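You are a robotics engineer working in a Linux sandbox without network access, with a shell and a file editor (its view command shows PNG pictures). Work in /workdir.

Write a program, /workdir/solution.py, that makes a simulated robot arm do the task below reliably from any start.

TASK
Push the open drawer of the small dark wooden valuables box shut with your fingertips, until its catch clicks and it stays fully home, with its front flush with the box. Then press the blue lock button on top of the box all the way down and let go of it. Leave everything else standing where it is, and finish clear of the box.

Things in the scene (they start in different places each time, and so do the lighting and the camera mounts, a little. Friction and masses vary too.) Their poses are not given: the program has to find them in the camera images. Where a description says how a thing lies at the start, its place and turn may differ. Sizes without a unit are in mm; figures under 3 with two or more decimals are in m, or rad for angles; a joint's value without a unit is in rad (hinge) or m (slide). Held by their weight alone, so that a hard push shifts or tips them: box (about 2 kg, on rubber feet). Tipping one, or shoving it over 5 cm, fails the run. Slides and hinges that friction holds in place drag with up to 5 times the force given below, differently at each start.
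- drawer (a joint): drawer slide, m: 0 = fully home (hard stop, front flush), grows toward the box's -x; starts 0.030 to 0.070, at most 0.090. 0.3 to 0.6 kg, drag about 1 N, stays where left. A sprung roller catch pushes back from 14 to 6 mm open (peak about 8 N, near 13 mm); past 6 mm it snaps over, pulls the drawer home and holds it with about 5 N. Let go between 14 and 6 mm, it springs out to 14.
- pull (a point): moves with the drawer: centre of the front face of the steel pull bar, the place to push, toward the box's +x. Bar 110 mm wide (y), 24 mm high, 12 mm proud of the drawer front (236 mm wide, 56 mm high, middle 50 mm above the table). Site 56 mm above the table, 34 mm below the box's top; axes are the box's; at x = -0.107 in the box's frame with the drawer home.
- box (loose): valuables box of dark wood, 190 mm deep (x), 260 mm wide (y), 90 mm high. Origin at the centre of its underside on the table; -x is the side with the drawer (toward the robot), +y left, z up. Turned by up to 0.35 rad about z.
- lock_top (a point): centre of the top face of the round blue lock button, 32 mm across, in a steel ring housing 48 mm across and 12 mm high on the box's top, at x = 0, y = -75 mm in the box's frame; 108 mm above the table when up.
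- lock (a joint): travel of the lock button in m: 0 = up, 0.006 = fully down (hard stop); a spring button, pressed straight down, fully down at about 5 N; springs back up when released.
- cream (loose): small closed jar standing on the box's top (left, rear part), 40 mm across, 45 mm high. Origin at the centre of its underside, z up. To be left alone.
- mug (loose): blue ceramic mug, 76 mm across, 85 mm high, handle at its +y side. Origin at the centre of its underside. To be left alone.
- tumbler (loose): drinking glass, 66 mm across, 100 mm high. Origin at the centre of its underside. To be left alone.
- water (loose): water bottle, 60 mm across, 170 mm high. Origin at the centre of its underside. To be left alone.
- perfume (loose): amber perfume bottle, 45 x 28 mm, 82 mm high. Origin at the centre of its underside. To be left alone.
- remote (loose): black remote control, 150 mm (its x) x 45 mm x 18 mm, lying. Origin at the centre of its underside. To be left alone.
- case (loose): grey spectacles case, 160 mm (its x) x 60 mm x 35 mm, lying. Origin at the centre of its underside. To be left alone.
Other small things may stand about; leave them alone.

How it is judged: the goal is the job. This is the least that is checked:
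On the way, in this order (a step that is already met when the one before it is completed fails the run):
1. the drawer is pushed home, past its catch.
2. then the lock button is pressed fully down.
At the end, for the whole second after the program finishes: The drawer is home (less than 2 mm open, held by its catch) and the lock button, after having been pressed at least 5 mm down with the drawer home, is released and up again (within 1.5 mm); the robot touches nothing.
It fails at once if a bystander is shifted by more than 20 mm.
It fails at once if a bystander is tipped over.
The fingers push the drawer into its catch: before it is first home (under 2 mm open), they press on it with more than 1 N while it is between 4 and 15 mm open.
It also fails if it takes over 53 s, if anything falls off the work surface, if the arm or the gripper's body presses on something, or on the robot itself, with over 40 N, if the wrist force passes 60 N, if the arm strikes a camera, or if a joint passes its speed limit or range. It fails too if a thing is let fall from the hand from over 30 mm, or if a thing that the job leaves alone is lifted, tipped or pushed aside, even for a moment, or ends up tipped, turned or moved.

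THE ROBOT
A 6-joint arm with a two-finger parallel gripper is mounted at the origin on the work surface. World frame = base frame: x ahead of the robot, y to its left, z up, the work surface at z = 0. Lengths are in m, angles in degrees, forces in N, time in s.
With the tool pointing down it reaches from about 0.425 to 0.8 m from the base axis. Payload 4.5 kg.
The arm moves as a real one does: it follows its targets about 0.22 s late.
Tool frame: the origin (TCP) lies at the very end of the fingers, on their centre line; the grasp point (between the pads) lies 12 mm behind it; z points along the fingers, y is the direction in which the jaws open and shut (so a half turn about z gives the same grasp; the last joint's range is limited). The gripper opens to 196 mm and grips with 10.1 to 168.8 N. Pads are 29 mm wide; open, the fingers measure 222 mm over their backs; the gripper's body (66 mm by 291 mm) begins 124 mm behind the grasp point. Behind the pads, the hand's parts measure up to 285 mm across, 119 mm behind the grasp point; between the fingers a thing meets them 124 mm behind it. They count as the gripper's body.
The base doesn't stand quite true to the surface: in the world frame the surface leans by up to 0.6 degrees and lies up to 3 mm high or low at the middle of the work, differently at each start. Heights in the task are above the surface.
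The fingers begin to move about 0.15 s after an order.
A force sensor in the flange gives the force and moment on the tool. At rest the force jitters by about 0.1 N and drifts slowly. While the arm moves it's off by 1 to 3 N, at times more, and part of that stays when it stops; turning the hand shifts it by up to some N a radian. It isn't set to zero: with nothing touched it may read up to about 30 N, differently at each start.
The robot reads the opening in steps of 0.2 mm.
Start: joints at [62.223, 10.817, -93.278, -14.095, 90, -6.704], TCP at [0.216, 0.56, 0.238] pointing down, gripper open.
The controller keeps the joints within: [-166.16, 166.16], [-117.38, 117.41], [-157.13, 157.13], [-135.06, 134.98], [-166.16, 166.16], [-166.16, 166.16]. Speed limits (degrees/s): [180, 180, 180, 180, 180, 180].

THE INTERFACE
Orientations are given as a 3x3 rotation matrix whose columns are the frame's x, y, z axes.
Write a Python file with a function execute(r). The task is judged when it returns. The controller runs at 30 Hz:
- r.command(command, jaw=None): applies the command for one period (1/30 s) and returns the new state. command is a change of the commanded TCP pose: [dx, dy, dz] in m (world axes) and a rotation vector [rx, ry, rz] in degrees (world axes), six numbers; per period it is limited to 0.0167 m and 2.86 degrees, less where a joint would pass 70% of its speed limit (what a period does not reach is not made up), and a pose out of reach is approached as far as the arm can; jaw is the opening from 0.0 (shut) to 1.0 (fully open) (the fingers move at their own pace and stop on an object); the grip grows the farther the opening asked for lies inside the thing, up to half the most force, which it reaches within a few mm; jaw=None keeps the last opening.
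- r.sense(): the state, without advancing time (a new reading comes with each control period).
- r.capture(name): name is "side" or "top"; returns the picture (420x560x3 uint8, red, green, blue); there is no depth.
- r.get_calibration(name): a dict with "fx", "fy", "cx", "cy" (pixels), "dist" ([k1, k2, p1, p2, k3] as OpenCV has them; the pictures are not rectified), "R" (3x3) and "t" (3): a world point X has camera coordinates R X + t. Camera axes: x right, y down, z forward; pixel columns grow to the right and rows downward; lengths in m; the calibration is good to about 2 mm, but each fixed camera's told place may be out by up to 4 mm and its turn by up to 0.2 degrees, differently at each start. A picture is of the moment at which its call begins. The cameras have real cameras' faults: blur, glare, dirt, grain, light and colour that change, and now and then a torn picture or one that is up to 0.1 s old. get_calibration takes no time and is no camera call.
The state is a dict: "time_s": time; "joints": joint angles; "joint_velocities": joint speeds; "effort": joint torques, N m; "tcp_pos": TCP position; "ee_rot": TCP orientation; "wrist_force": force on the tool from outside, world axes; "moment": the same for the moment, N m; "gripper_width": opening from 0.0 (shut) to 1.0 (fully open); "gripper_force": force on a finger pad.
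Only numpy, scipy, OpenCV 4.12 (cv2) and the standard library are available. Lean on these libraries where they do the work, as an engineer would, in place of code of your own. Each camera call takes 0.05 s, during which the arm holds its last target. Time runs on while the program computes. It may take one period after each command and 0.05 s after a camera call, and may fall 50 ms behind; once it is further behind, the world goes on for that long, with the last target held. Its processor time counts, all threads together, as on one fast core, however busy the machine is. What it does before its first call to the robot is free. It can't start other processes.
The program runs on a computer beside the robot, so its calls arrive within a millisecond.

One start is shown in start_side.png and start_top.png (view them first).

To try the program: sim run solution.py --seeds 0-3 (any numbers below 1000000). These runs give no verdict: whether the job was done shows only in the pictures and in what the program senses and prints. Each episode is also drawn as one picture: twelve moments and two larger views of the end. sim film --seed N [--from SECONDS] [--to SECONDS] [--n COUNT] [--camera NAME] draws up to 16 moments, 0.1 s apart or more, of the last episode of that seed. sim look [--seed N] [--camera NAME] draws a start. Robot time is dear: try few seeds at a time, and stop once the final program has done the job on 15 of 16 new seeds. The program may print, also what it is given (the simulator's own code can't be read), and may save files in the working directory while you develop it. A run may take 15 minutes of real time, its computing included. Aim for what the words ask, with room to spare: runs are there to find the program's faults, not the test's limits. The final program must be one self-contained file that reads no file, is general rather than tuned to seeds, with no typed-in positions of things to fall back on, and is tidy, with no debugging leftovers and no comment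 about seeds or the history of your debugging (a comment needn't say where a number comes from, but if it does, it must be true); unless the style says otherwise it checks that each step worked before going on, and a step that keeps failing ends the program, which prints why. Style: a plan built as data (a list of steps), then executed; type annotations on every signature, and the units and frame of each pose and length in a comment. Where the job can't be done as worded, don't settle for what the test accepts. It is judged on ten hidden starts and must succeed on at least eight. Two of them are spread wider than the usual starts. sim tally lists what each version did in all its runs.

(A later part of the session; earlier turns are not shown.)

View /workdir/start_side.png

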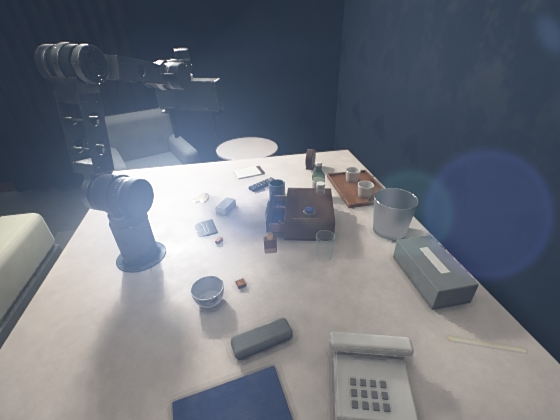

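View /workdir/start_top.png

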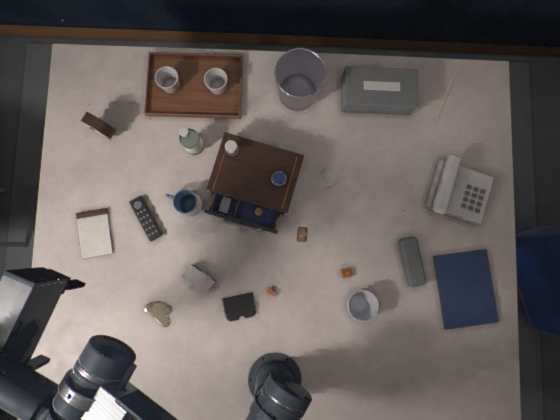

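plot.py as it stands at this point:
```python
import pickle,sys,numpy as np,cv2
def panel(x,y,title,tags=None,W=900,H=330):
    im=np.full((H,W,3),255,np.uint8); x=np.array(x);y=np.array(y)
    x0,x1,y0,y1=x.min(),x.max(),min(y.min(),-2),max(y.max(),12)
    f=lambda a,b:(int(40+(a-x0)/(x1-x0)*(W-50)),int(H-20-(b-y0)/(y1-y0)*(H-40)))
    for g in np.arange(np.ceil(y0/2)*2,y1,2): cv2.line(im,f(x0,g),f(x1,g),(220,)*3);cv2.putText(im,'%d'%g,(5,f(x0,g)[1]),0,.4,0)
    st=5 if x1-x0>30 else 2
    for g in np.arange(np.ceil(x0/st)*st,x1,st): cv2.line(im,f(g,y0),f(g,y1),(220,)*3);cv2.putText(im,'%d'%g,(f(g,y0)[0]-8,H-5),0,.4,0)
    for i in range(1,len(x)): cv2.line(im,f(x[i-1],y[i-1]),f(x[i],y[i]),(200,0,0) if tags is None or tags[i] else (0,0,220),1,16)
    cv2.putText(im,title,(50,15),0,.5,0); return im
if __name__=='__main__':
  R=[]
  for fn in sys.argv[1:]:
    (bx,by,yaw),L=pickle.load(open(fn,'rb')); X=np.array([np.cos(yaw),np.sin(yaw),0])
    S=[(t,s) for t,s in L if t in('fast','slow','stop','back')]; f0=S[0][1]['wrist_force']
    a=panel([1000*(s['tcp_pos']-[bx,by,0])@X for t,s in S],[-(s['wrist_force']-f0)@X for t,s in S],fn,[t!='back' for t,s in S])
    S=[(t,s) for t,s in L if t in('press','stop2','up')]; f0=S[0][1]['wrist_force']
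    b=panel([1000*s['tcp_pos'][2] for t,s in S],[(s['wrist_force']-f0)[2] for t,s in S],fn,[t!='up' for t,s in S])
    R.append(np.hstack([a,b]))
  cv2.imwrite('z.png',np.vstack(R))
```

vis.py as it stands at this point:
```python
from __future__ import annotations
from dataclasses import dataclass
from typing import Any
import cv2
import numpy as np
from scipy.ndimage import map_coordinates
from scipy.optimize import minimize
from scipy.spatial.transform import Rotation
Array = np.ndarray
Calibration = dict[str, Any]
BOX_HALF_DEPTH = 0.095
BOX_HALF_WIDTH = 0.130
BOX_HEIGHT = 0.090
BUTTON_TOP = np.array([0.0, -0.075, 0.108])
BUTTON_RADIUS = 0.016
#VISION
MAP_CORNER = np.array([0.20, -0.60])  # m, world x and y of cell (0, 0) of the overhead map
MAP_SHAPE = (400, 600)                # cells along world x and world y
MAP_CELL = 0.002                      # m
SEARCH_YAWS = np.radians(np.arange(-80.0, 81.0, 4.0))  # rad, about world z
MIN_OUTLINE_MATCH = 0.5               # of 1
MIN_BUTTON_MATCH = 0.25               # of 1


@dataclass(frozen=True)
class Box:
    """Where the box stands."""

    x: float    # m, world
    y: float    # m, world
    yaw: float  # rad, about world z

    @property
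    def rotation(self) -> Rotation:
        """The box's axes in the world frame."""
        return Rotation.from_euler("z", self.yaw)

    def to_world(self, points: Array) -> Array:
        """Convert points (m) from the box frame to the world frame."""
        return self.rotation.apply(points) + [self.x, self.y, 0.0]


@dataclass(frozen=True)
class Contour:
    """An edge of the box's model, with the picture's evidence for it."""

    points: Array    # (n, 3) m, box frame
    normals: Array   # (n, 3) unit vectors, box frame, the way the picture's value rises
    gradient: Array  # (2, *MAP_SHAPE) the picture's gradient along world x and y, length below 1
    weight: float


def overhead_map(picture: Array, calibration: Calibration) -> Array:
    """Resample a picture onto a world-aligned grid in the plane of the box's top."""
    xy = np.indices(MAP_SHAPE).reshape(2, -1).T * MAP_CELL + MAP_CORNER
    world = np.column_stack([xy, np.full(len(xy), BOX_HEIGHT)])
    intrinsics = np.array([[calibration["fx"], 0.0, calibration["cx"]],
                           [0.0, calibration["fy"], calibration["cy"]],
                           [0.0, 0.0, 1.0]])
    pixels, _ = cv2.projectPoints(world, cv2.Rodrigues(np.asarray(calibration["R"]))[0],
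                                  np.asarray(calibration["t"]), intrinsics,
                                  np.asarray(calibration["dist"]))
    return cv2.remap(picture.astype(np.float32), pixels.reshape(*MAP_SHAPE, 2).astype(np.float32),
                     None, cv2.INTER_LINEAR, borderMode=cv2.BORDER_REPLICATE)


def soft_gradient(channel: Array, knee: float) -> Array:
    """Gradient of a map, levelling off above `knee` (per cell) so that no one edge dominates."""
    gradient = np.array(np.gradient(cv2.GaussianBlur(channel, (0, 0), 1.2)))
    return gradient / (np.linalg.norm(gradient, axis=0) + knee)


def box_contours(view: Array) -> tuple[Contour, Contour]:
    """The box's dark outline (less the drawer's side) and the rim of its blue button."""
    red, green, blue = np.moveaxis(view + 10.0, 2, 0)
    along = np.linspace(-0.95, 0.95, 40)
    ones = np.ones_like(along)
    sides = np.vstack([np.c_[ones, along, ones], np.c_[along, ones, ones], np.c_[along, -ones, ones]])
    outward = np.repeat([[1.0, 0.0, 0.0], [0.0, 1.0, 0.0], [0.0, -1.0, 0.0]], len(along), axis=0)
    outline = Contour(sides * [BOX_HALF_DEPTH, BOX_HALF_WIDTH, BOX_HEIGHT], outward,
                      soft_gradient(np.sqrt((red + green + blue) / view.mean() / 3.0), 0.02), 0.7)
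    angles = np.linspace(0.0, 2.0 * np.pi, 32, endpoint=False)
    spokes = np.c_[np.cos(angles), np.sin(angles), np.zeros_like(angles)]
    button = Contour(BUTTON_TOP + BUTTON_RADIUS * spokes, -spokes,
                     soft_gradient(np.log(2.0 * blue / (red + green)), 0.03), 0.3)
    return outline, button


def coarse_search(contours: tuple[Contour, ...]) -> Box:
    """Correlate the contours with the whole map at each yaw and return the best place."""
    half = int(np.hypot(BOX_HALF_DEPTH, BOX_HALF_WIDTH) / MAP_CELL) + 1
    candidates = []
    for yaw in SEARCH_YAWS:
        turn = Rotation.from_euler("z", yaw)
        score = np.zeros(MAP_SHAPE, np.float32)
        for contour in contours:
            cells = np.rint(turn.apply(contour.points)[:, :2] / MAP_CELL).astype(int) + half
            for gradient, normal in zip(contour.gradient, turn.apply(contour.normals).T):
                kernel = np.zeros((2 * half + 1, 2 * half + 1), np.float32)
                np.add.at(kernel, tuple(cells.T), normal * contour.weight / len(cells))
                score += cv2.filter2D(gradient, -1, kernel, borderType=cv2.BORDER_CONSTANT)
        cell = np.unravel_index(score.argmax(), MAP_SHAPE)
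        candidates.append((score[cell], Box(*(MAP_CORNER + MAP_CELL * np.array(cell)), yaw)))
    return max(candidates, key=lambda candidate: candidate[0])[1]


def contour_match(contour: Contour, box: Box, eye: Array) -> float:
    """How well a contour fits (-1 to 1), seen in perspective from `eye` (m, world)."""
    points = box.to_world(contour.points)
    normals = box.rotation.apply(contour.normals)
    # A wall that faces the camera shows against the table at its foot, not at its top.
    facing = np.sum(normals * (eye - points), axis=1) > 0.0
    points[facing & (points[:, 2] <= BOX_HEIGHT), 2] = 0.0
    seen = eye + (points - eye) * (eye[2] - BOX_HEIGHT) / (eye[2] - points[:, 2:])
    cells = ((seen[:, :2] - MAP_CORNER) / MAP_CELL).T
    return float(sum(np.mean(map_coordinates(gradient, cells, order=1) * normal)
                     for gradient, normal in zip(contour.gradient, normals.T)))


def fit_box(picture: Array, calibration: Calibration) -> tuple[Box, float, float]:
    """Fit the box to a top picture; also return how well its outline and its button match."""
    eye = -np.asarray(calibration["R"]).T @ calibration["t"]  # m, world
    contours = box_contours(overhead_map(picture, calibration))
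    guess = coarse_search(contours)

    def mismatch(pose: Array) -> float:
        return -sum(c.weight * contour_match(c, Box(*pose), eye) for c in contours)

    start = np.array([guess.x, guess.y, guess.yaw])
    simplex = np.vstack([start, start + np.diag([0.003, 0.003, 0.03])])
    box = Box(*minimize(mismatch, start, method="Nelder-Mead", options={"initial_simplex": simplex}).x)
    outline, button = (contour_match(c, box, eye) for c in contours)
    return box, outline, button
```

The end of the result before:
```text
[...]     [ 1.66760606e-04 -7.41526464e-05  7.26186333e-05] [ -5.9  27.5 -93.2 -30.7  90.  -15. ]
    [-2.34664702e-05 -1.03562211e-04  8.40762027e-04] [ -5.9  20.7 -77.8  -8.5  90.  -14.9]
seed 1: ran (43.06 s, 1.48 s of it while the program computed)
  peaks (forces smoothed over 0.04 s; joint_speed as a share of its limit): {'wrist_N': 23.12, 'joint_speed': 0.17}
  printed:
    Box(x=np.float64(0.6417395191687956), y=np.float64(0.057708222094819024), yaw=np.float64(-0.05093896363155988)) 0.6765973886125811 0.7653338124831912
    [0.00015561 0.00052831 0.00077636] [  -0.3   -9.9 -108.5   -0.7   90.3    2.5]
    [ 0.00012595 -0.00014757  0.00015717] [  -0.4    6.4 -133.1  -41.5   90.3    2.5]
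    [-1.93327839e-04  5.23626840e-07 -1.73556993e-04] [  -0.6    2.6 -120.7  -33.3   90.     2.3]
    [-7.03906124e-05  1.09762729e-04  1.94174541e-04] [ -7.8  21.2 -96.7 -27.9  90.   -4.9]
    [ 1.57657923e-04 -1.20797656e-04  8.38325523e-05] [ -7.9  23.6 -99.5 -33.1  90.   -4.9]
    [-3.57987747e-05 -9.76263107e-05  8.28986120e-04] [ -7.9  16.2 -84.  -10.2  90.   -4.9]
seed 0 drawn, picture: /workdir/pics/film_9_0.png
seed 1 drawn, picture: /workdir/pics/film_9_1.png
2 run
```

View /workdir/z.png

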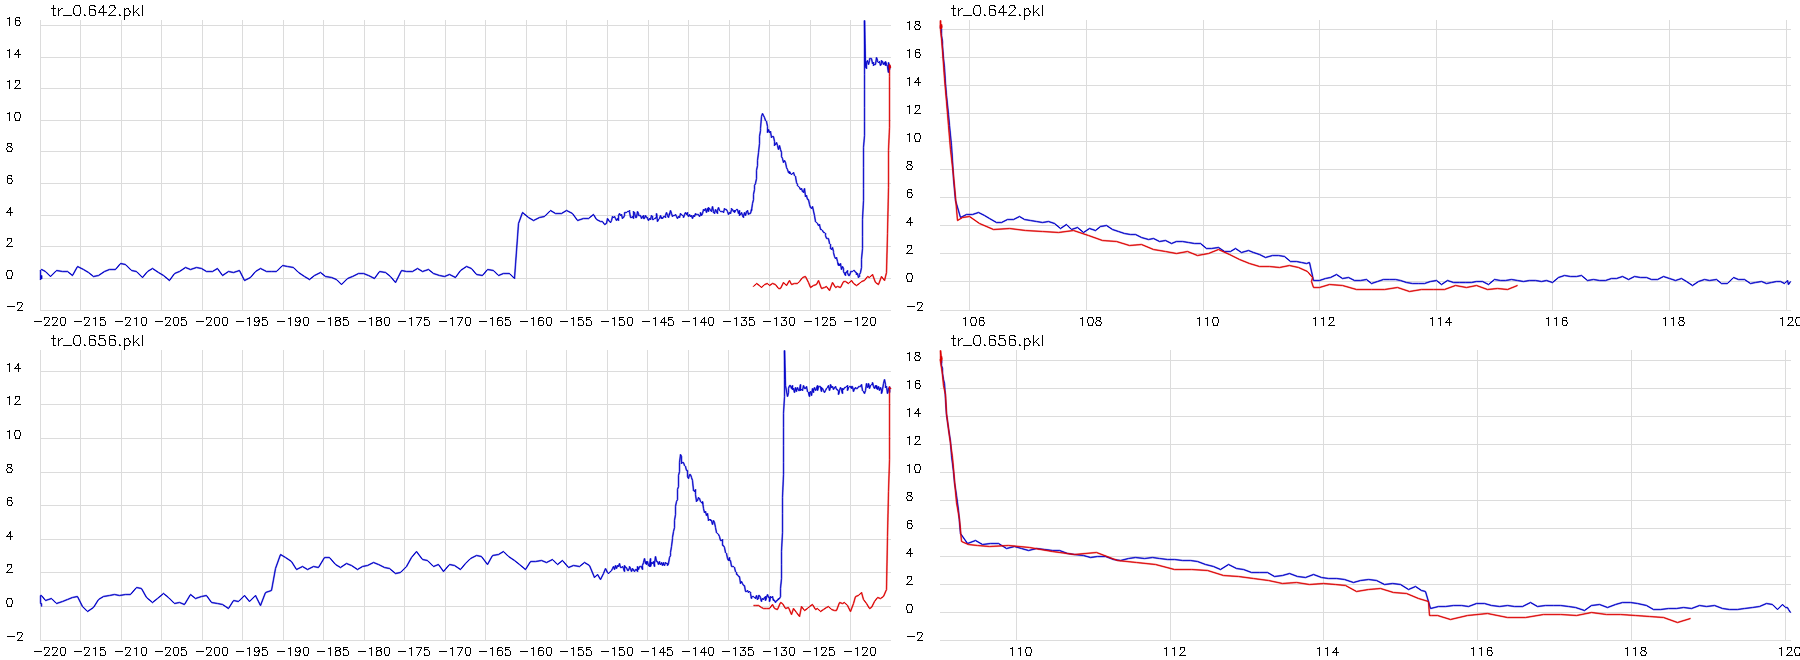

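```bash
cd /workdir; cat > solution.py <<'E'
"""Shut the valuables box's drawer with the fingertips, then press its lock button.

The top camera gives the box's pose, and a plan (a list of steps) is built from it. The catch,
the drawer's stop and the button's travel are then found and checked by touch.

Units are m, s, N and rad unless a comment says otherwise. "World" is the robot's base frame. The
"box frame" has its origin under the box's centre, +x away from the drawer, +y left and +z up.
"""

from __future__ import annotations

from collections.abc import Callable
from dataclasses import dataclass
from typing import Any, Protocol

import cv2
import numpy as np
from scipy.ndimage import map_coordinates, median_filter
from scipy.optimize import minimize
from scipy.spatial.transform import Rotation

Array = np.ndarray
Calibration = dict[str, Any]
State = dict[str, Any]

# The box
BOX_HALF_DEPTH = 0.095                       # m, along box x
BOX_HALF_WIDTH = 0.130                       # m, along box y
BOX_HEIGHT = 0.090                           # m, along box z
PULL_HOME_X = -0.107                         # m, box frame: the pull's face, drawer home
MAX_OPENING = 0.090                          # m, drawer slide
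CATCH_PEAK_OPENING = 0.013                   # m, drawer slide: where the catch resists most
BUTTON_TOP = np.array([0.0, -0.075, 0.108])  # m, box frame, button up
BUTTON_RADIUS = 0.016                        # m
BUTTON_TRAVEL = 0.006                        # m, along box -z

# The robot
PERIOD = 1.0 / 30.0          # s
SETTLE_TIME = 0.4            # s, for the arm to catch up with its target
JAW_SHUT = 0.0
FINGER_HALF_WIDTH = 0.0145   # m, along tool x
UPRIGHT_REACH = 0.425        # m from the base axis: nearer than this, the hand must lean
REACH_PER_LEAN = 0.44        # m gained towards the base per rad of lean
MAX_LEAN = np.radians(20.0)  # rad: beyond this the fingers would come too near the box's top edge
UP = np.array([0.0, 0.0, 1.0])  # world

# Free moves
TRAVEL_HEIGHT = 0.24          # m, world z of the TCP: above everything on the table
CROSSING_HEIGHT = 0.16        # m, world z of the TCP: above the box and what stands on it
TRAVEL_SPEED = 0.22           # m/s, mean
NEAR_SPEED = 0.10             # m/s, mean
TURN_SPEED = np.radians(40)   # rad/s, mean
COLLISION_FORCE = 15.0        # N
POSITION_TOLERANCE = 0.003    # m
TURN_TOLERANCE = np.radians(1.0)  # rad

# Touch
PLACE_ERROR = 0.012        # m: allowance for the box's seen place, along each world axis
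PUSH_HEIGHT = 0.058        # m, world z of the TCP when the push begins
PUSH_SPEED = 0.025         # m/s, up to the catch
CATCH_SPEED = 0.005        # m/s, through the catch
CATCH_SINK = 0.15          # m down per m pushed: the fingers' friction holds the box on the table
CATCH_RISE = 3.0           # N: least rise to the catch's peak
CATCH_FALL = 4.0           # N: fall after the peak that shows the catch is giving way
JAM_FORCE = 18.0           # N
SHOVE_FORCE = 9.0          # N: this much, held over SHOVE_LENGTH, means the whole box is sliding
SHOVE_LENGTH = 0.008       # m, along box x
CREEP_LENGTH = 0.0025      # m either side of the drawer's expected stop, along box x
CREEP_SPEED = 0.0006       # m/s: the stop is so stiff that a faster touch would shift the box
STOP_FORCE = 2.5           # N
BUTTON_SPEED = 0.003       # m/s
BUTTON_STOP_FORCE = 9.0    # N: well above the button's spring
MIN_SPRING_FORCE = 2.5     # N
MIN_BUTTON_STROKE = 0.005  # m, along world z

# Vision
PICTURES_PER_LOOK = 5
MAP_CORNER = np.array([0.20, -0.60])  # m, world x and y of cell (0, 0) of the overhead map
MAP_SHAPE = (400, 600)                # cells along world x and world y
MAP_CELL = 0.002                      # m
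SEARCH_YAWS = np.radians(np.arange(-80.0, 81.0, 4.0))  # rad, about world z
MIN_OUTLINE_MATCH = 0.4               # of 1
MIN_BUTTON_MATCH = 0.3                # of 1
MAX_BOX_SHIFT = 0.005                 # m, world, between the first look and the last

ATTEMPTS = 3


class Robot(Protocol):
    """The controller's interface."""

    def command(self, command: Array, jaw: float | None = None) -> State: ...
    def sense(self) -> State: ...
    def capture(self, name: str) -> Array: ...
    def get_calibration(self, name: str) -> Calibration: ...


class StepFailed(Exception):
    """A step did not do what it should, and may be tried again."""


class Unsafe(Exception):
    """A step met something unexpected, and trying again could do harm."""


# ---------------------------------------------------------------------------------------------
# Finding the box
# ---------------------------------------------------------------------------------------------

@dataclass(frozen=True)
class Box:
    """Where the box stands."""

    x: float    # m, world
    y: float    # m, world
    yaw: float  # rad, about world z

    @property
    def rotation(self) -> Rotation:
        """The box's axes in the world frame."""
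        return Rotation.from_euler("z", self.yaw)

    def to_world(self, points: Array) -> Array:
        """Convert points (m) from the box frame to the world frame."""
        return self.rotation.apply(points) + [self.x, self.y, 0.0]


@dataclass(frozen=True)
class Contour:
    """An edge of the box's model, with the picture's evidence for it."""

    points: Array    # (n, 3) m, box frame
    normals: Array   # (n, 3) unit vectors, box frame: the way the picture's value rises
    gradient: Array  # (2, *MAP_SHAPE) the picture's gradient along world x and y, length below 1
    weight: float


def overhead_map(picture: Array, calibration: Calibration) -> Array:
    """Resample a picture onto a world-aligned grid in the plane of the box's top."""
    xy = np.indices(MAP_SHAPE).reshape(2, -1).T * MAP_CELL + MAP_CORNER  # m, world
    world = np.column_stack([xy, np.full(len(xy), BOX_HEIGHT)])          # m, world
    intrinsics = np.array([[calibration["fx"], 0.0, calibration["cx"]],
                           [0.0, calibration["fy"], calibration["cy"]],
                           [0.0, 0.0, 1.0]])
    pixels, _ = cv2.projectPoints(world, cv2.Rodrigues(np.asarray(calibration["R"]))[0],
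                                  np.asarray(calibration["t"]), intrinsics,
                                  np.asarray(calibration["dist"]))
    return cv2.remap(picture.astype(np.float32), pixels.reshape(*MAP_SHAPE, 2).astype(np.float32),
                     None, cv2.INTER_LINEAR, borderMode=cv2.BORDER_REPLICATE)


def soft_gradient(channel: Array, knee: float) -> Array:
    """Gradient of a map, levelling off above `knee` (per cell) so that no one edge dominates."""
    gradient = np.array(np.gradient(cv2.GaussianBlur(channel, (0, 0), 1.2)))
    return gradient / (np.linalg.norm(gradient, axis=0) + knee)


def box_contours(view: Array) -> tuple[Contour, Contour]:
    """The box's dark outline (less the drawer's side) and the rim of its blue button."""
    red, green, blue = np.moveaxis(view + 10.0, 2, 0)  # the offset calms the grain in dark parts
    brightness = np.sqrt((red + green + blue) / (3.0 * view.mean()))
    blueness = np.log(2.0 * blue / (red + green))

    along = np.linspace(-0.95, 0.95, 40)
    one = np.ones_like(along)
    sides = np.vstack([np.c_[one, along, one], np.c_[along, one, one], np.c_[along, -one, one]])
    outward = np.repeat([[1.0, 0.0, 0.0], [0.0, 1.0, 0.0], [0.0, -1.0, 0.0]], len(along), axis=0)
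    outline = Contour(sides * [BOX_HALF_DEPTH, BOX_HALF_WIDTH, BOX_HEIGHT], outward,
                      soft_gradient(brightness, knee=0.02), weight=0.7)

    angles = np.linspace(0.0, 2.0 * np.pi, 32, endpoint=False)
    spokes = np.c_[np.cos(angles), np.sin(angles), np.zeros_like(angles)]
    button = Contour(BUTTON_TOP + BUTTON_RADIUS * spokes, -spokes,
                     soft_gradient(blueness, knee=0.03), weight=0.3)
    return outline, button


def coarse_search(contours: tuple[Contour, ...]) -> Box:
    """Correlate the contours with the whole map at each yaw and return the best place."""
    half = int(np.hypot(BOX_HALF_DEPTH, BOX_HALF_WIDTH) / MAP_CELL) + 1  # cells
    candidates = []
    for yaw in SEARCH_YAWS:
        turn = Rotation.from_euler("z", yaw)
        score = np.zeros(MAP_SHAPE, np.float32)
        for contour in contours:
            cells = np.rint(turn.apply(contour.points)[:, :2] / MAP_CELL).astype(int) + half
            for gradient, normal in zip(contour.gradient, turn.apply(contour.normals).T):
                kernel = np.zeros((2 * half + 1, 2 * half + 1), np.float32)
                np.add.at(kernel, tuple(cells.T), normal * contour.weight / len(cells))
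                score += cv2.filter2D(gradient, -1, kernel, borderType=cv2.BORDER_CONSTANT)
        cell = np.unravel_index(score.argmax(), MAP_SHAPE)
        candidates.append((score[cell], Box(*(MAP_CORNER + MAP_CELL * np.array(cell)), yaw)))
    return max(candidates, key=lambda candidate: candidate[0])[1]


def contour_match(contour: Contour, box: Box, eye: Array) -> float:
    """How well a contour fits (-1 to 1), seen in perspective from `eye` (m, world)."""
    points = box.to_world(contour.points)  # m, world
    normals = box.rotation.apply(contour.normals)
    # A wall that faces the camera shows against the table at its foot, not at its top.
    facing = np.sum(normals * (eye - points), axis=1) > 0.0
    points[facing & (contour.points[:, 2] <= BOX_HEIGHT), 2] = 0.0
    seen = eye + (points - eye) * (eye[2] - BOX_HEIGHT) / (eye[2] - points[:, 2:])  # m, world
    cells = ((seen[:, :2] - MAP_CORNER) / MAP_CELL).T
    return float(sum(np.mean(map_coordinates(gradient, cells, order=1) * normal)
                     for gradient, normal in zip(contour.gradient, normals.T)))


def find_box(robot: Robot, guess: Box | None = None) -> Box:
    """Fit the box's model to the top camera's view, near `guess` or else anywhere."""
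    picture = np.median([robot.capture("top") for _ in range(PICTURES_PER_LOOK)], axis=0)
    calibration = robot.get_calibration("top")
    eye = -np.asarray(calibration["R"]).T @ calibration["t"]  # m, world
    contours = box_contours(overhead_map(picture, calibration))
    guess = guess or coarse_search(contours)

    def mismatch(pose: Array) -> float:
        return -sum(c.weight * contour_match(c, Box(*pose), eye) for c in contours)

    start = np.array([guess.x, guess.y, guess.yaw])  # m, m, rad, world
    simplex = np.vstack([start, start + np.diag([0.003, 0.003, 0.03])])
    box = Box(*minimize(mismatch, start, method="Nelder-Mead",
                        options={"initial_simplex": simplex}).x)
    outline, button = (contour_match(c, box, eye) for c in contours)
    if outline < MIN_OUTLINE_MATCH or button < MIN_BUTTON_MATCH:
        raise StepFailed(f"no good match for the box (outline {outline:.2f}, button {button:.2f})")
    return box


# ---------------------------------------------------------------------------------------------
# Moving and feeling
# ---------------------------------------------------------------------------------------------

@dataclass(frozen=True)
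class Pose:
    """A pose of the tool."""

    position: Array     # m, world, of the TCP
    rotation: Rotation  # the tool's axes in the world frame


@dataclass
class Trace:
    """What the fingers felt along one world axis, one sample per period."""

    axis: Array    # unit vector, world
    zero: Array    # N, world: the wrist's reading when the trace began
    places: Array  # m, the TCP's world position along the axis
    forces: Array  # N, resistance to moving along the axis

    @classmethod
    def begin(cls, robot: Robot, axis: Array) -> Trace:
        """Start an empty trace, taking the force on the resting tool as zero."""
        readings = [send(robot, np.zeros(3))["wrist_force"] for _ in range(4)]
        return cls(axis, np.mean(readings, axis=0), np.empty(0), np.empty(0))

    def record(self, state: State) -> None:
        """Add one sample."""
        self.places = np.append(self.places, state["tcp_pos"] @ self.axis)
        self.forces = np.append(self.forces, (self.zero - state["wrist_force"]) @ self.axis)


def send(robot: Robot, shift: Array, turn: Array | None = None) -> State:
    """Shift (m, world) and turn (rotation vector, rad, world) the target for one period."""
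    return robot.command(np.r_[shift, np.zeros(3) if turn is None else np.degrees(turn)], JAW_SHUT)


def settle(robot: Robot) -> None:
    """Hold the target until the arm has caught up with it."""
    for _ in range(round(SETTLE_TIME / PERIOD)):
        send(robot, np.zeros(3))


def tool_pose(robot: Robot) -> Pose:
    """The tool's measured pose."""
    state = robot.sense()
    return Pose(np.array(state["tcp_pos"]), Rotation.from_matrix(state["ee_rot"]))


def way_to(robot: Robot, goal: Pose) -> tuple[Array, Array]:
    """The shift (m, world) and turn (rotation vector, rad, world) from the tool to `goal`."""
    pose = tool_pose(robot)
    return goal.position - pose.position, (goal.rotation * pose.rotation.inv()).as_rotvec()


def glide(robot: Robot, shift: Array, turn: Array, speed: float, limit: float) -> None:
    """Make a smooth straight move (m, rad, world; m/s), given up if it meets `limit` (N)."""
    duration = max(np.linalg.norm(shift) / speed, np.linalg.norm(turn) / TURN_SPEED, 0.4)  # s
    progress = 0.5 - 0.5 * np.cos(np.linspace(0.0, np.pi, round(duration / PERIOD) + 1))
    zero = np.array(robot.sense()["wrist_force"])  # N, world
    for share in np.diff(progress):
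        force = np.linalg.norm(send(robot, shift * share, turn * share)["wrist_force"] - zero)
        if force > limit:
            raise Unsafe(f"the hand met {force:.0f} N on its way")
    settle(robot)


def feel(robot: Robot, trace: Trace, velocity: Array, length: float,
         until: Callable[[Trace], bool] | None = None) -> bool:
    """Move at `velocity` (m/s, world) for `length` (m along the trace's axis), recording.

    Returns True if `until` ended the move early.
    """
    for _ in range(round(length / abs(velocity @ trace.axis) / PERIOD)):
        trace.record(send(robot, velocity * PERIOD))
        if until is not None and until(trace):
            return True
    return False


def catch_peak(trace: Trace) -> float | None:
    """Where (m along the trace's axis) the catch resisted most, once it has begun to give way."""
    forces = median_filter(trace.forces, size=3, mode="nearest")
    peak = forces.argmax()
    behind = trace.places[peak] - trace.places  # m
    before = forces[(behind > 0.0015) & (behind < 0.005)]
    risen = before.size > 0 and forces[peak] - np.median(before) > CATCH_RISE
    fallen = forces[peak] - forces[-3:].max() > CATCH_FALL
    return float(trace.places[peak]) if risen and fallen else None


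def check_not_jammed(trace: Trace) -> None:
    """Refuse to go on with a push that is jammed or is sliding the whole box."""
    if trace.forces[-1] > JAM_FORCE:
        raise Unsafe(f"the drawer is jammed ({trace.forces[-1]:.0f} N)")
    recent = trace.places > trace.places[-1] - SHOVE_LENGTH
    if trace.forces[recent].min() > SHOVE_FORCE:
        raise Unsafe("the box slides instead of the drawer")


def spring_stroke(trace: Trace, stop: float) -> float:
    """Over what length (m) before `stop` (m along the trace's axis) a spring was felt."""
    before = trace.places < stop - 0.0003
    places, forces = trace.places[before], trace.forces[before]
    fits = []
    for onset in places[(places > places.min(initial=stop) + 0.001) & (places < stop - 0.001)]:
        # Free air up to the onset, then a preload and a steady rise.
        model = np.c_[np.ones_like(places), places >= onset, np.maximum(places - onset, 0.0)]
        terms = np.linalg.lstsq(model, forces, rcond=None)[0]
        if terms[1] + terms[2] * (stop - onset) > MIN_SPRING_FORCE:
            fits.append((np.sum((model @ terms - forces) ** 2), stop - onset))
    return float(min(fits)[1]) if fits else 0.0


# ---------------------------------------------------------------------------------------------
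# The steps
# ---------------------------------------------------------------------------------------------

@dataclass(frozen=True)
class Move:
    """Move in a straight line without touching anything."""

    name: str
    goal: Pose
    speed: float  # m/s, mean

    def run(self, robot: Robot) -> None:
        """Move, and check that the tool has arrived."""
        glide(robot, *way_to(robot, self.goal), self.speed, COLLISION_FORCE)
        shift, turn = (np.linalg.norm(part) for part in way_to(robot, self.goal))
        if shift > POSITION_TOLERANCE or turn > TURN_TOLERANCE:
            raise StepFailed(f"{shift * 1000:.0f} mm and {np.degrees(turn):.1f} degrees short")


@dataclass(frozen=True)
class ShutDrawer:
    """Push the drawer through its catch, then feel gently for its stop."""

    name: str
    home: Array  # m, world: where the TCP is expected to be with the drawer home
    axis: Array  # unit vector, world: the way the drawer shuts

    def run(self, robot: Robot) -> None:
        """Push, and check that the stop lies where the catch says it should."""
        peak = self.pass_catch(robot)
        settle(robot)
        short_of_stop = peak + CATCH_PEAK_OPENING - CREEP_LENGTH  # m along the axis
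        rest = short_of_stop - tool_pose(robot).position @ self.axis  # m
        glide(robot, self.axis * rest, np.zeros(3), 2.0 * CATCH_SPEED, JAM_FORCE)

        trace = Trace.begin(robot, self.axis)
        if not feel(robot, trace, self.axis * CREEP_SPEED, 2.0 * CREEP_LENGTH,
                    until=lambda felt: felt.forces[-1] > STOP_FORCE):
            raise Unsafe("the drawer's stop was not felt behind the catch")
        print(f"drawer home, {(trace.places[-1] - peak) * 1000:.1f} mm past the catch's peak")

    def pass_catch(self, robot: Robot) -> float:
        """Push until the catch gives way; return its peak's place (m along the axis, world)."""
        def gave_way(felt: Trace) -> bool:
            check_not_jammed(felt)
            return catch_peak(felt) is not None

        trace = Trace.begin(robot, self.axis)
        to_home = (self.home - tool_pose(robot).position) @ self.axis  # m
        feel(robot, trace, self.axis * PUSH_SPEED,
             to_home - CATCH_PEAK_OPENING - PLACE_ERROR, until=gave_way)
        feel(robot, trace, (self.axis - CATCH_SINK * UP) * CATCH_SPEED,
             2.0 * PLACE_ERROR + CATCH_PEAK_OPENING / 2.0, until=gave_way)
        peak = catch_peak(trace)
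        if peak is None:
            raise Unsafe("the drawer's catch was not felt")
        return peak


@dataclass(frozen=True)
class PressButton:
    """Press the button straight down to its stop, and let it up again."""

    name: str
    above: Pose   # clear of the button, straight over it
    depth: float  # m along world -z: how far below `above` the stop may lie

    def run(self, robot: Robot) -> None:
        """Press and release, and check that the spring was felt over the full stroke each way."""
        Move(self.name, self.above, NEAR_SPEED).run(robot)
        down = Trace.begin(robot, -UP)
        stopped = feel(robot, down, -UP * BUTTON_SPEED, self.depth,
                       until=lambda felt: felt.forces[-1] > BUTTON_STOP_FORCE)
        stop = down.places[-1]  # m, along world -z
        settle(robot)

        up = Trace(down.axis, down.zero, np.empty(0), np.empty(0))
        feel(robot, up, UP * 2.0 * BUTTON_SPEED, 2.0 * BUTTON_TRAVEL)
        settle(robot)
        if not stopped:
            raise StepFailed("the button's stop was not felt")
        pressed, risen = spring_stroke(down, stop), spring_stroke(up, stop)
        report = f"button went {pressed * 1000:.1f} mm down and {risen * 1000:.1f} mm up"
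        if min(pressed, risen) < MIN_BUTTON_STROKE:
            raise StepFailed(report)
        print(report)


@dataclass(frozen=True)
class CheckBoxUnmoved:
    """Look at the box again."""

    name: str
    box: Box

    def run(self, robot: Robot) -> None:
        """Check that the box stands where it stood."""
        now = find_box(robot, self.box)
        shift = np.hypot(now.x - self.box.x, now.y - self.box.y)  # m
        report = f"box seen {shift * 1000:.1f} mm from where it stood"
        if shift > MAX_BOX_SHIFT:
            raise StepFailed(report)
        print(report)


Step = Move | ShutDrawer | PressButton | CheckBoxUnmoved


# ---------------------------------------------------------------------------------------------
# The plan
# ---------------------------------------------------------------------------------------------

def lean_to_reach(point: Array, axis: Array) -> float:
    """How far (rad) the wrist must lean out along `axis` for the TCP to reach `point` (m, world)."""
    radius = np.linalg.norm(point[:2])  # m from the base axis
    outward_share = max(axis[:2] @ point[:2] / radius, 0.5)
    return float(np.clip((UPRIGHT_REACH - radius) / (REACH_PER_LEAN * outward_share), 0.0, MAX_LEAN))


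def build_plan(box: Box, park: Pose) -> list[Step]:
    """The job as a list of steps, ending with the tool at `park`."""
    def pose(x: float, y: float, z: float, lean: float = 0.0) -> Pose:
        """TCP at (x, y, z) (m, box frame), fingers down, wrist leaning `lean` (rad) to box +x."""
        return Pose(box.to_world(np.array([x, y, z])),
                    box.rotation * Rotation.from_euler("xy", [np.pi, lean]))

    axis = box.rotation.apply([1.0, 0.0, 0.0])
    home_x = PULL_HOME_X - FINGER_HALF_WIDTH       # m, box frame: TCP against the shut drawer
    start_x = home_x - MAX_OPENING - PLACE_ERROR   # m, box frame: TCP clear of any open drawer
    clear_x = home_x - 2.0 * PLACE_ERROR           # m, box frame: TCP clear of the shut drawer
    lean = lean_to_reach(pose(start_x, 0.0, PUSH_HEIGHT).position, axis)
    button_x, button_y, button_z = BUTTON_TOP      # m, box frame

    return [
        Move("go to the front of the drawer", pose(start_x, 0.0, TRAVEL_HEIGHT, lean), TRAVEL_SPEED),
        Move("lower the fingers", pose(start_x, 0.0, PUSH_HEIGHT, lean), NEAR_SPEED),
        ShutDrawer("shut the drawer", pose(home_x, 0.0, PUSH_HEIGHT).position, axis),
        Move("back off the drawer", pose(clear_x, 0.0, PUSH_HEIGHT, lean), NEAR_SPEED),
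        Move("rise above the box", pose(clear_x, 0.0, CROSSING_HEIGHT, lean), NEAR_SPEED),
        Move("cross to the button", pose(button_x, button_y, CROSSING_HEIGHT), TRAVEL_SPEED),
        PressButton("press the lock button", pose(button_x, button_y, button_z + PLACE_ERROR),
                    depth=2.0 * PLACE_ERROR + BUTTON_TRAVEL),
        Move("rise clear of the box", pose(button_x, button_y, TRAVEL_HEIGHT), TRAVEL_SPEED),
        Move("park", park, TRAVEL_SPEED),
        CheckBoxUnmoved("check the box", box),
    ]


def attempt(name: str, action: Callable[..., Any], robot: Robot) -> Any:
    """Return `action(robot)`, trying again after a harmless failure."""
    for number in range(1, ATTEMPTS + 1):
        try:
            return action(robot)
        except StepFailed as failure:
            print(f"{name}, attempt {number}: {failure}")
        except Unsafe as failure:
            raise Unsafe(f"{name}: {failure}") from failure
    raise Unsafe(f"{name}: failed {ATTEMPTS} times")


def withdraw(robot: Robot) -> None:
    """Lift the fingers straight up to the travel height, whatever they touch."""
    rise = max(TRAVEL_HEIGHT - tool_pose(robot).position[2], 0.0)  # m, along world z
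    glide(robot, UP * rise, np.zeros(3), NEAR_SPEED, limit=np.inf)


def execute(r: Robot) -> None:
    """Do the job, or stop clear of the box and print why not."""
    try:
        box = attempt("find the box", find_box, r)
        print(f"box at x {box.x:.3f} m, y {box.y:.3f} m, turned {box.yaw:.2f} rad")
        for step in build_plan(box, park=tool_pose(r)):
            attempt(step.name, step.run, r)
    except Unsafe as failure:
        print(f"stopped: {failure}")
        withdraw(r)
    else:
        print("done")
E
cat > tail.py <<'E'

import pickle
_ex=execute
def execute(r):
    L=[];tag=['']
    class W:
        def __getattr__(s,n): return getattr(r,n)
        def command(s,c,jaw=None):
            st=r.command(c,jaw); L.append((tag[0],st)); return st
    global attempt
    oa=attempt; B=[]
    def att(name,a,rb):
        tag[0]=name; v=oa(name,a,rb)
        if v is not None: B.append(v)
        return v
    attempt=att
    _ex(W())
    b=B[0]; print('minJ3',min(s['joints'][2] for t,s in L))
    pickle.dump(((b.x,b.y,b.yaw),L,r.capture('top'),r.get_calibration('top')),open('/workdir/tr/%.3f_%.3f.pkl'%(b.x,b.y),'wb'))
E
cat > plot2.py <<'E'
from plot import *
R=[]
for fn in sys.argv[1:]:
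    (bx,by,yaw),L,*_=pickle.load(open(fn,'rb')); X=np.array([np.cos(yaw),np.sin(yaw),0])
    S=[s for t,s in L if t in('shut the drawer','back off the drawer')]; f0=S[0]['wrist_force']
    x=np.array([1000*(s['tcp_pos']-[bx,by,0])@X for s in S]);F=np.array([s['wrist_force']-f0 for s in S]);m=x>-165;fw=np.arange(len(x))<=x.argmax()
    a=panel(x[m],-F[m]@X,fn+' push',fw[m],600,250);c=panel(x[m],F[m,2],'z force',fw[m],600,250)
    S=[s for t,s in L if t=='press the lock button' and s['tcp_pos'][2]<.123]; f0=S[0]['wrist_force'];z=np.array([1000*s['tcp_pos'][2] for s in S])
    b=panel(z,[(s['wrist_force']-f0)[2] for s in S],fn,np.arange(len(z))<=z.argmin(),600,250)
    R.append(np.hstack([a,c,b]))
cv2.imwrite('z.png',np.vstack(R))
E
mkdir -p tr; cat solution.py tail.py > dev.py; sim run dev.py --seeds 0,12,15,29; python3 plot2.py tr/*.pkl
```

View /workdir/z.png

```text
seed 0: ran (35.33 s, 1.62 s of it while the program computed)
  peaks (forces smoothed over 0.04 s; joint_speed as a share of its limit): {'wrist_N': 16.81, 'joint_speed': 0.31}
  printed:
    box at x 0.656 m, y 0.076 m, turned 0.16 rad
    drawer home, 12.6 mm past the catch's peak
    button went 6.1 mm down and 6.1 mm up
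    box seen 0.0 mm from where it stood
    done
    minJ3 -141.22601600646178
seed 12: ran (35.27 s, 1.55 s of it while the program computed)
  peaks (forces smoothed over 0.04 s; joint_speed as a share of its limit): {'wrist_N': 20.97, 'joint_speed': 0.33}
  printed:
    box at x 0.513 m, y 0.190 m, turned -0.28 rad
    drawer home, 12.4 mm past the catch's peak
    button went 6.2 mm down and 6.2 mm up
    box seen 0.1 mm from where it stood
    done
    minJ3 -142.22181855536547
seed 15: ran (38.78 s, 1.62 s of it while the program computed)
  peaks (forces smoothed over 0.04 s; joint_speed as a share of its limit): {'wrist_N': 21.09, 'joint_speed': 0.32}
  printed:
    box at x 0.587 m, y -0.028 m, turned -0.80 rad
    drawer home, 12.5 mm past the catch's peak
    button went 6.1 mm down and 6.1 mm up
    box seen 0.0 mm from where it stood
    done
    minJ3 -138.82464921170165
seed 29: ran (35.24 s, 1.39 s of it while the program computed)
  peaks (forces smoothed over 0.04 s; joint_speed as a share of its limit): {'wrist_N': 19.78, 'joint_speed': 0.33}
  printed:
    box at x 0.546 m, y -0.037 m, turned -0.56 rad
    drawer home, 12.1 mm past the catch's peak
    button went 6.1 mm down and 6.1 mm up
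    box seen 0.0 mm from where it stood
    done
    minJ3 -141.71801920635315
seed 0 drawn, picture: /workdir/pics/film_13_0.png
seed 12 drawn, picture: /workdir/pics/film_13_12.png
seed 15 drawn, picture: /workdir/pics/film_13_15.png
seed 29 drawn, picture: /workdir/pics/film_13_29.png
4 run
```

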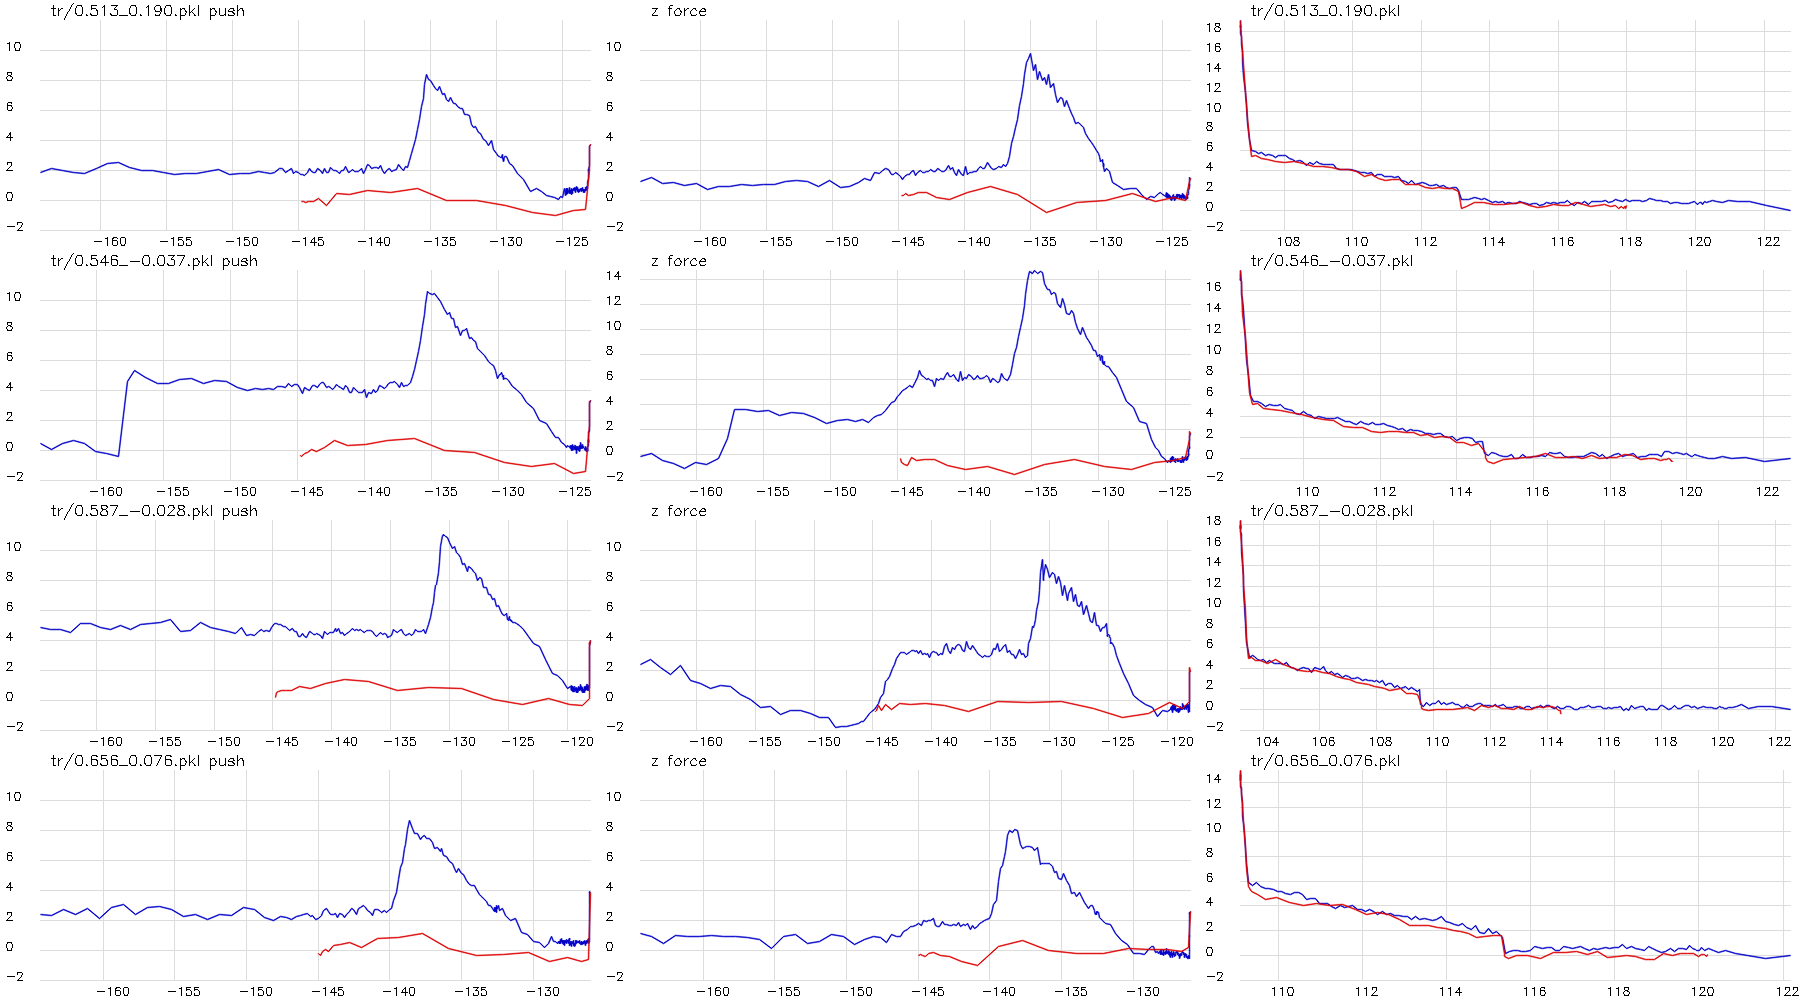

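View /workdir/pics/film_13_29.png

```bash
cd /workdir; python3 - <<'E'
s=open('solution.py').read()
s=s.replace('''BUTTON_SPEED = 0.003       # m/s
''','''BUTTON_SEARCH = 0.017      # m either side of the button's expected height, along world z
BUTTON_SPEED = 0.003       # m/s
''')
s=s.replace("button_z + PLACE_ERROR),\n                    depth=2.0 * PLACE_ERROR + BUTTON_TRAVEL)","button_z + BUTTON_SEARCH),\n                    depth=2.0 * BUTTON_SEARCH + BUTTON_TRAVEL)")
s=s.replace("PLACE_ERROR = 0.012        # m: allowance for the box's seen place, along each world axis","PLACE_ERROR = 0.012        # m, along box x: allowance for error in the box's seen place")
open('solution.py','w').write(s)
E
grep -n BUTTON_SEARCH solution.py; sim film --seed 29 --from 8 --to 19 --n 6 --camera side
```

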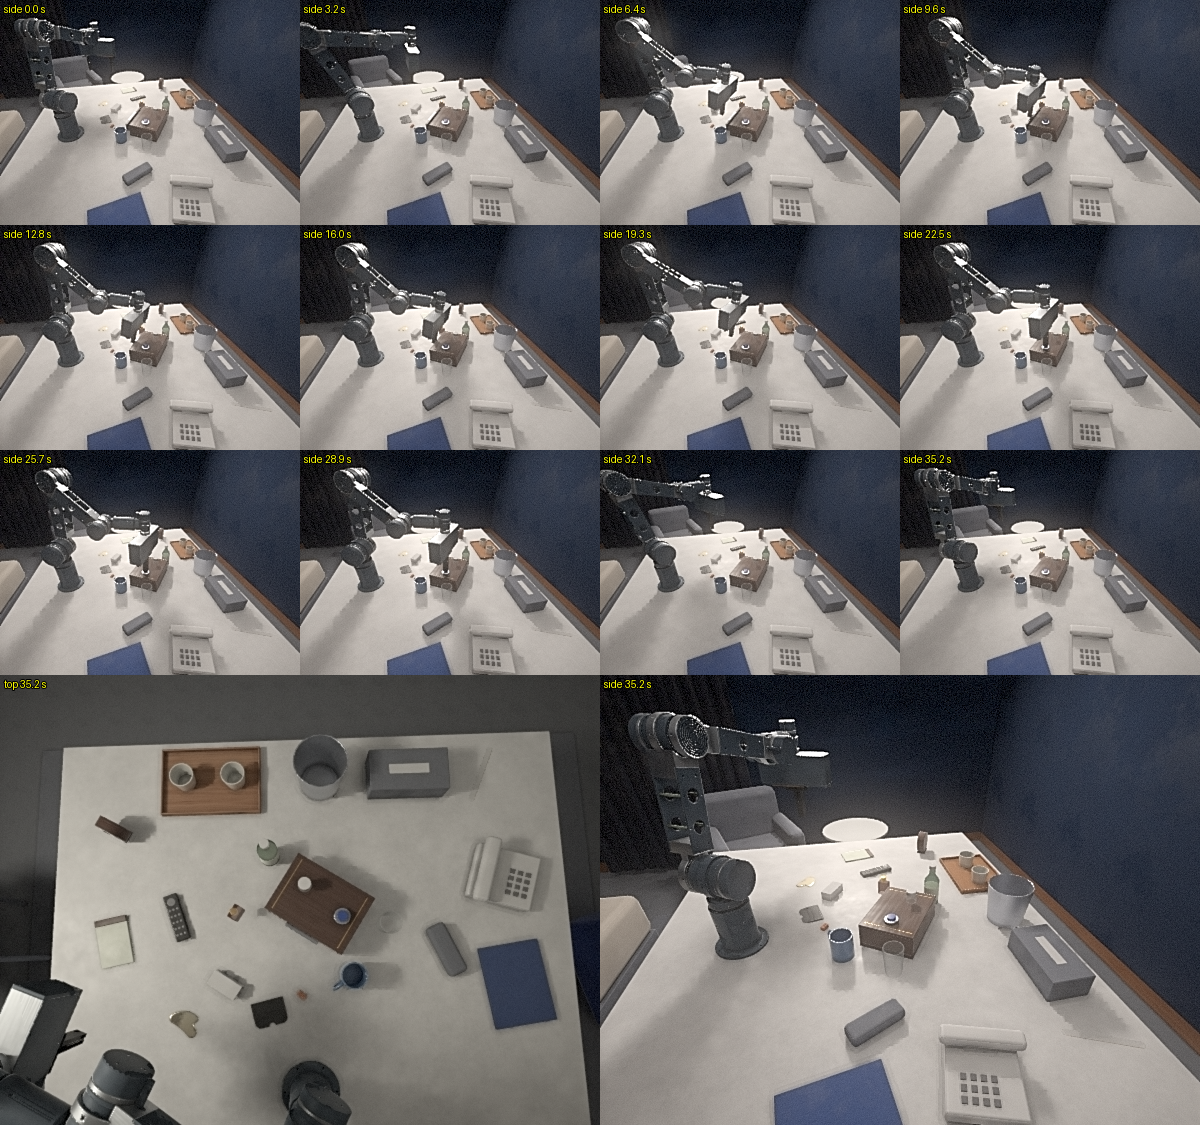

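```text
71:BUTTON_SEARCH = 0.017      # m either side of the button's expected height, along world z
487:        PressButton("press the lock button", pose(button_x, button_y, button_z + BUTTON_SEARCH),
488:                    depth=2.0 * BUTTON_SEARCH + BUTTON_TRAVEL),
picture: /workdir/pics/part_0_29.png
```

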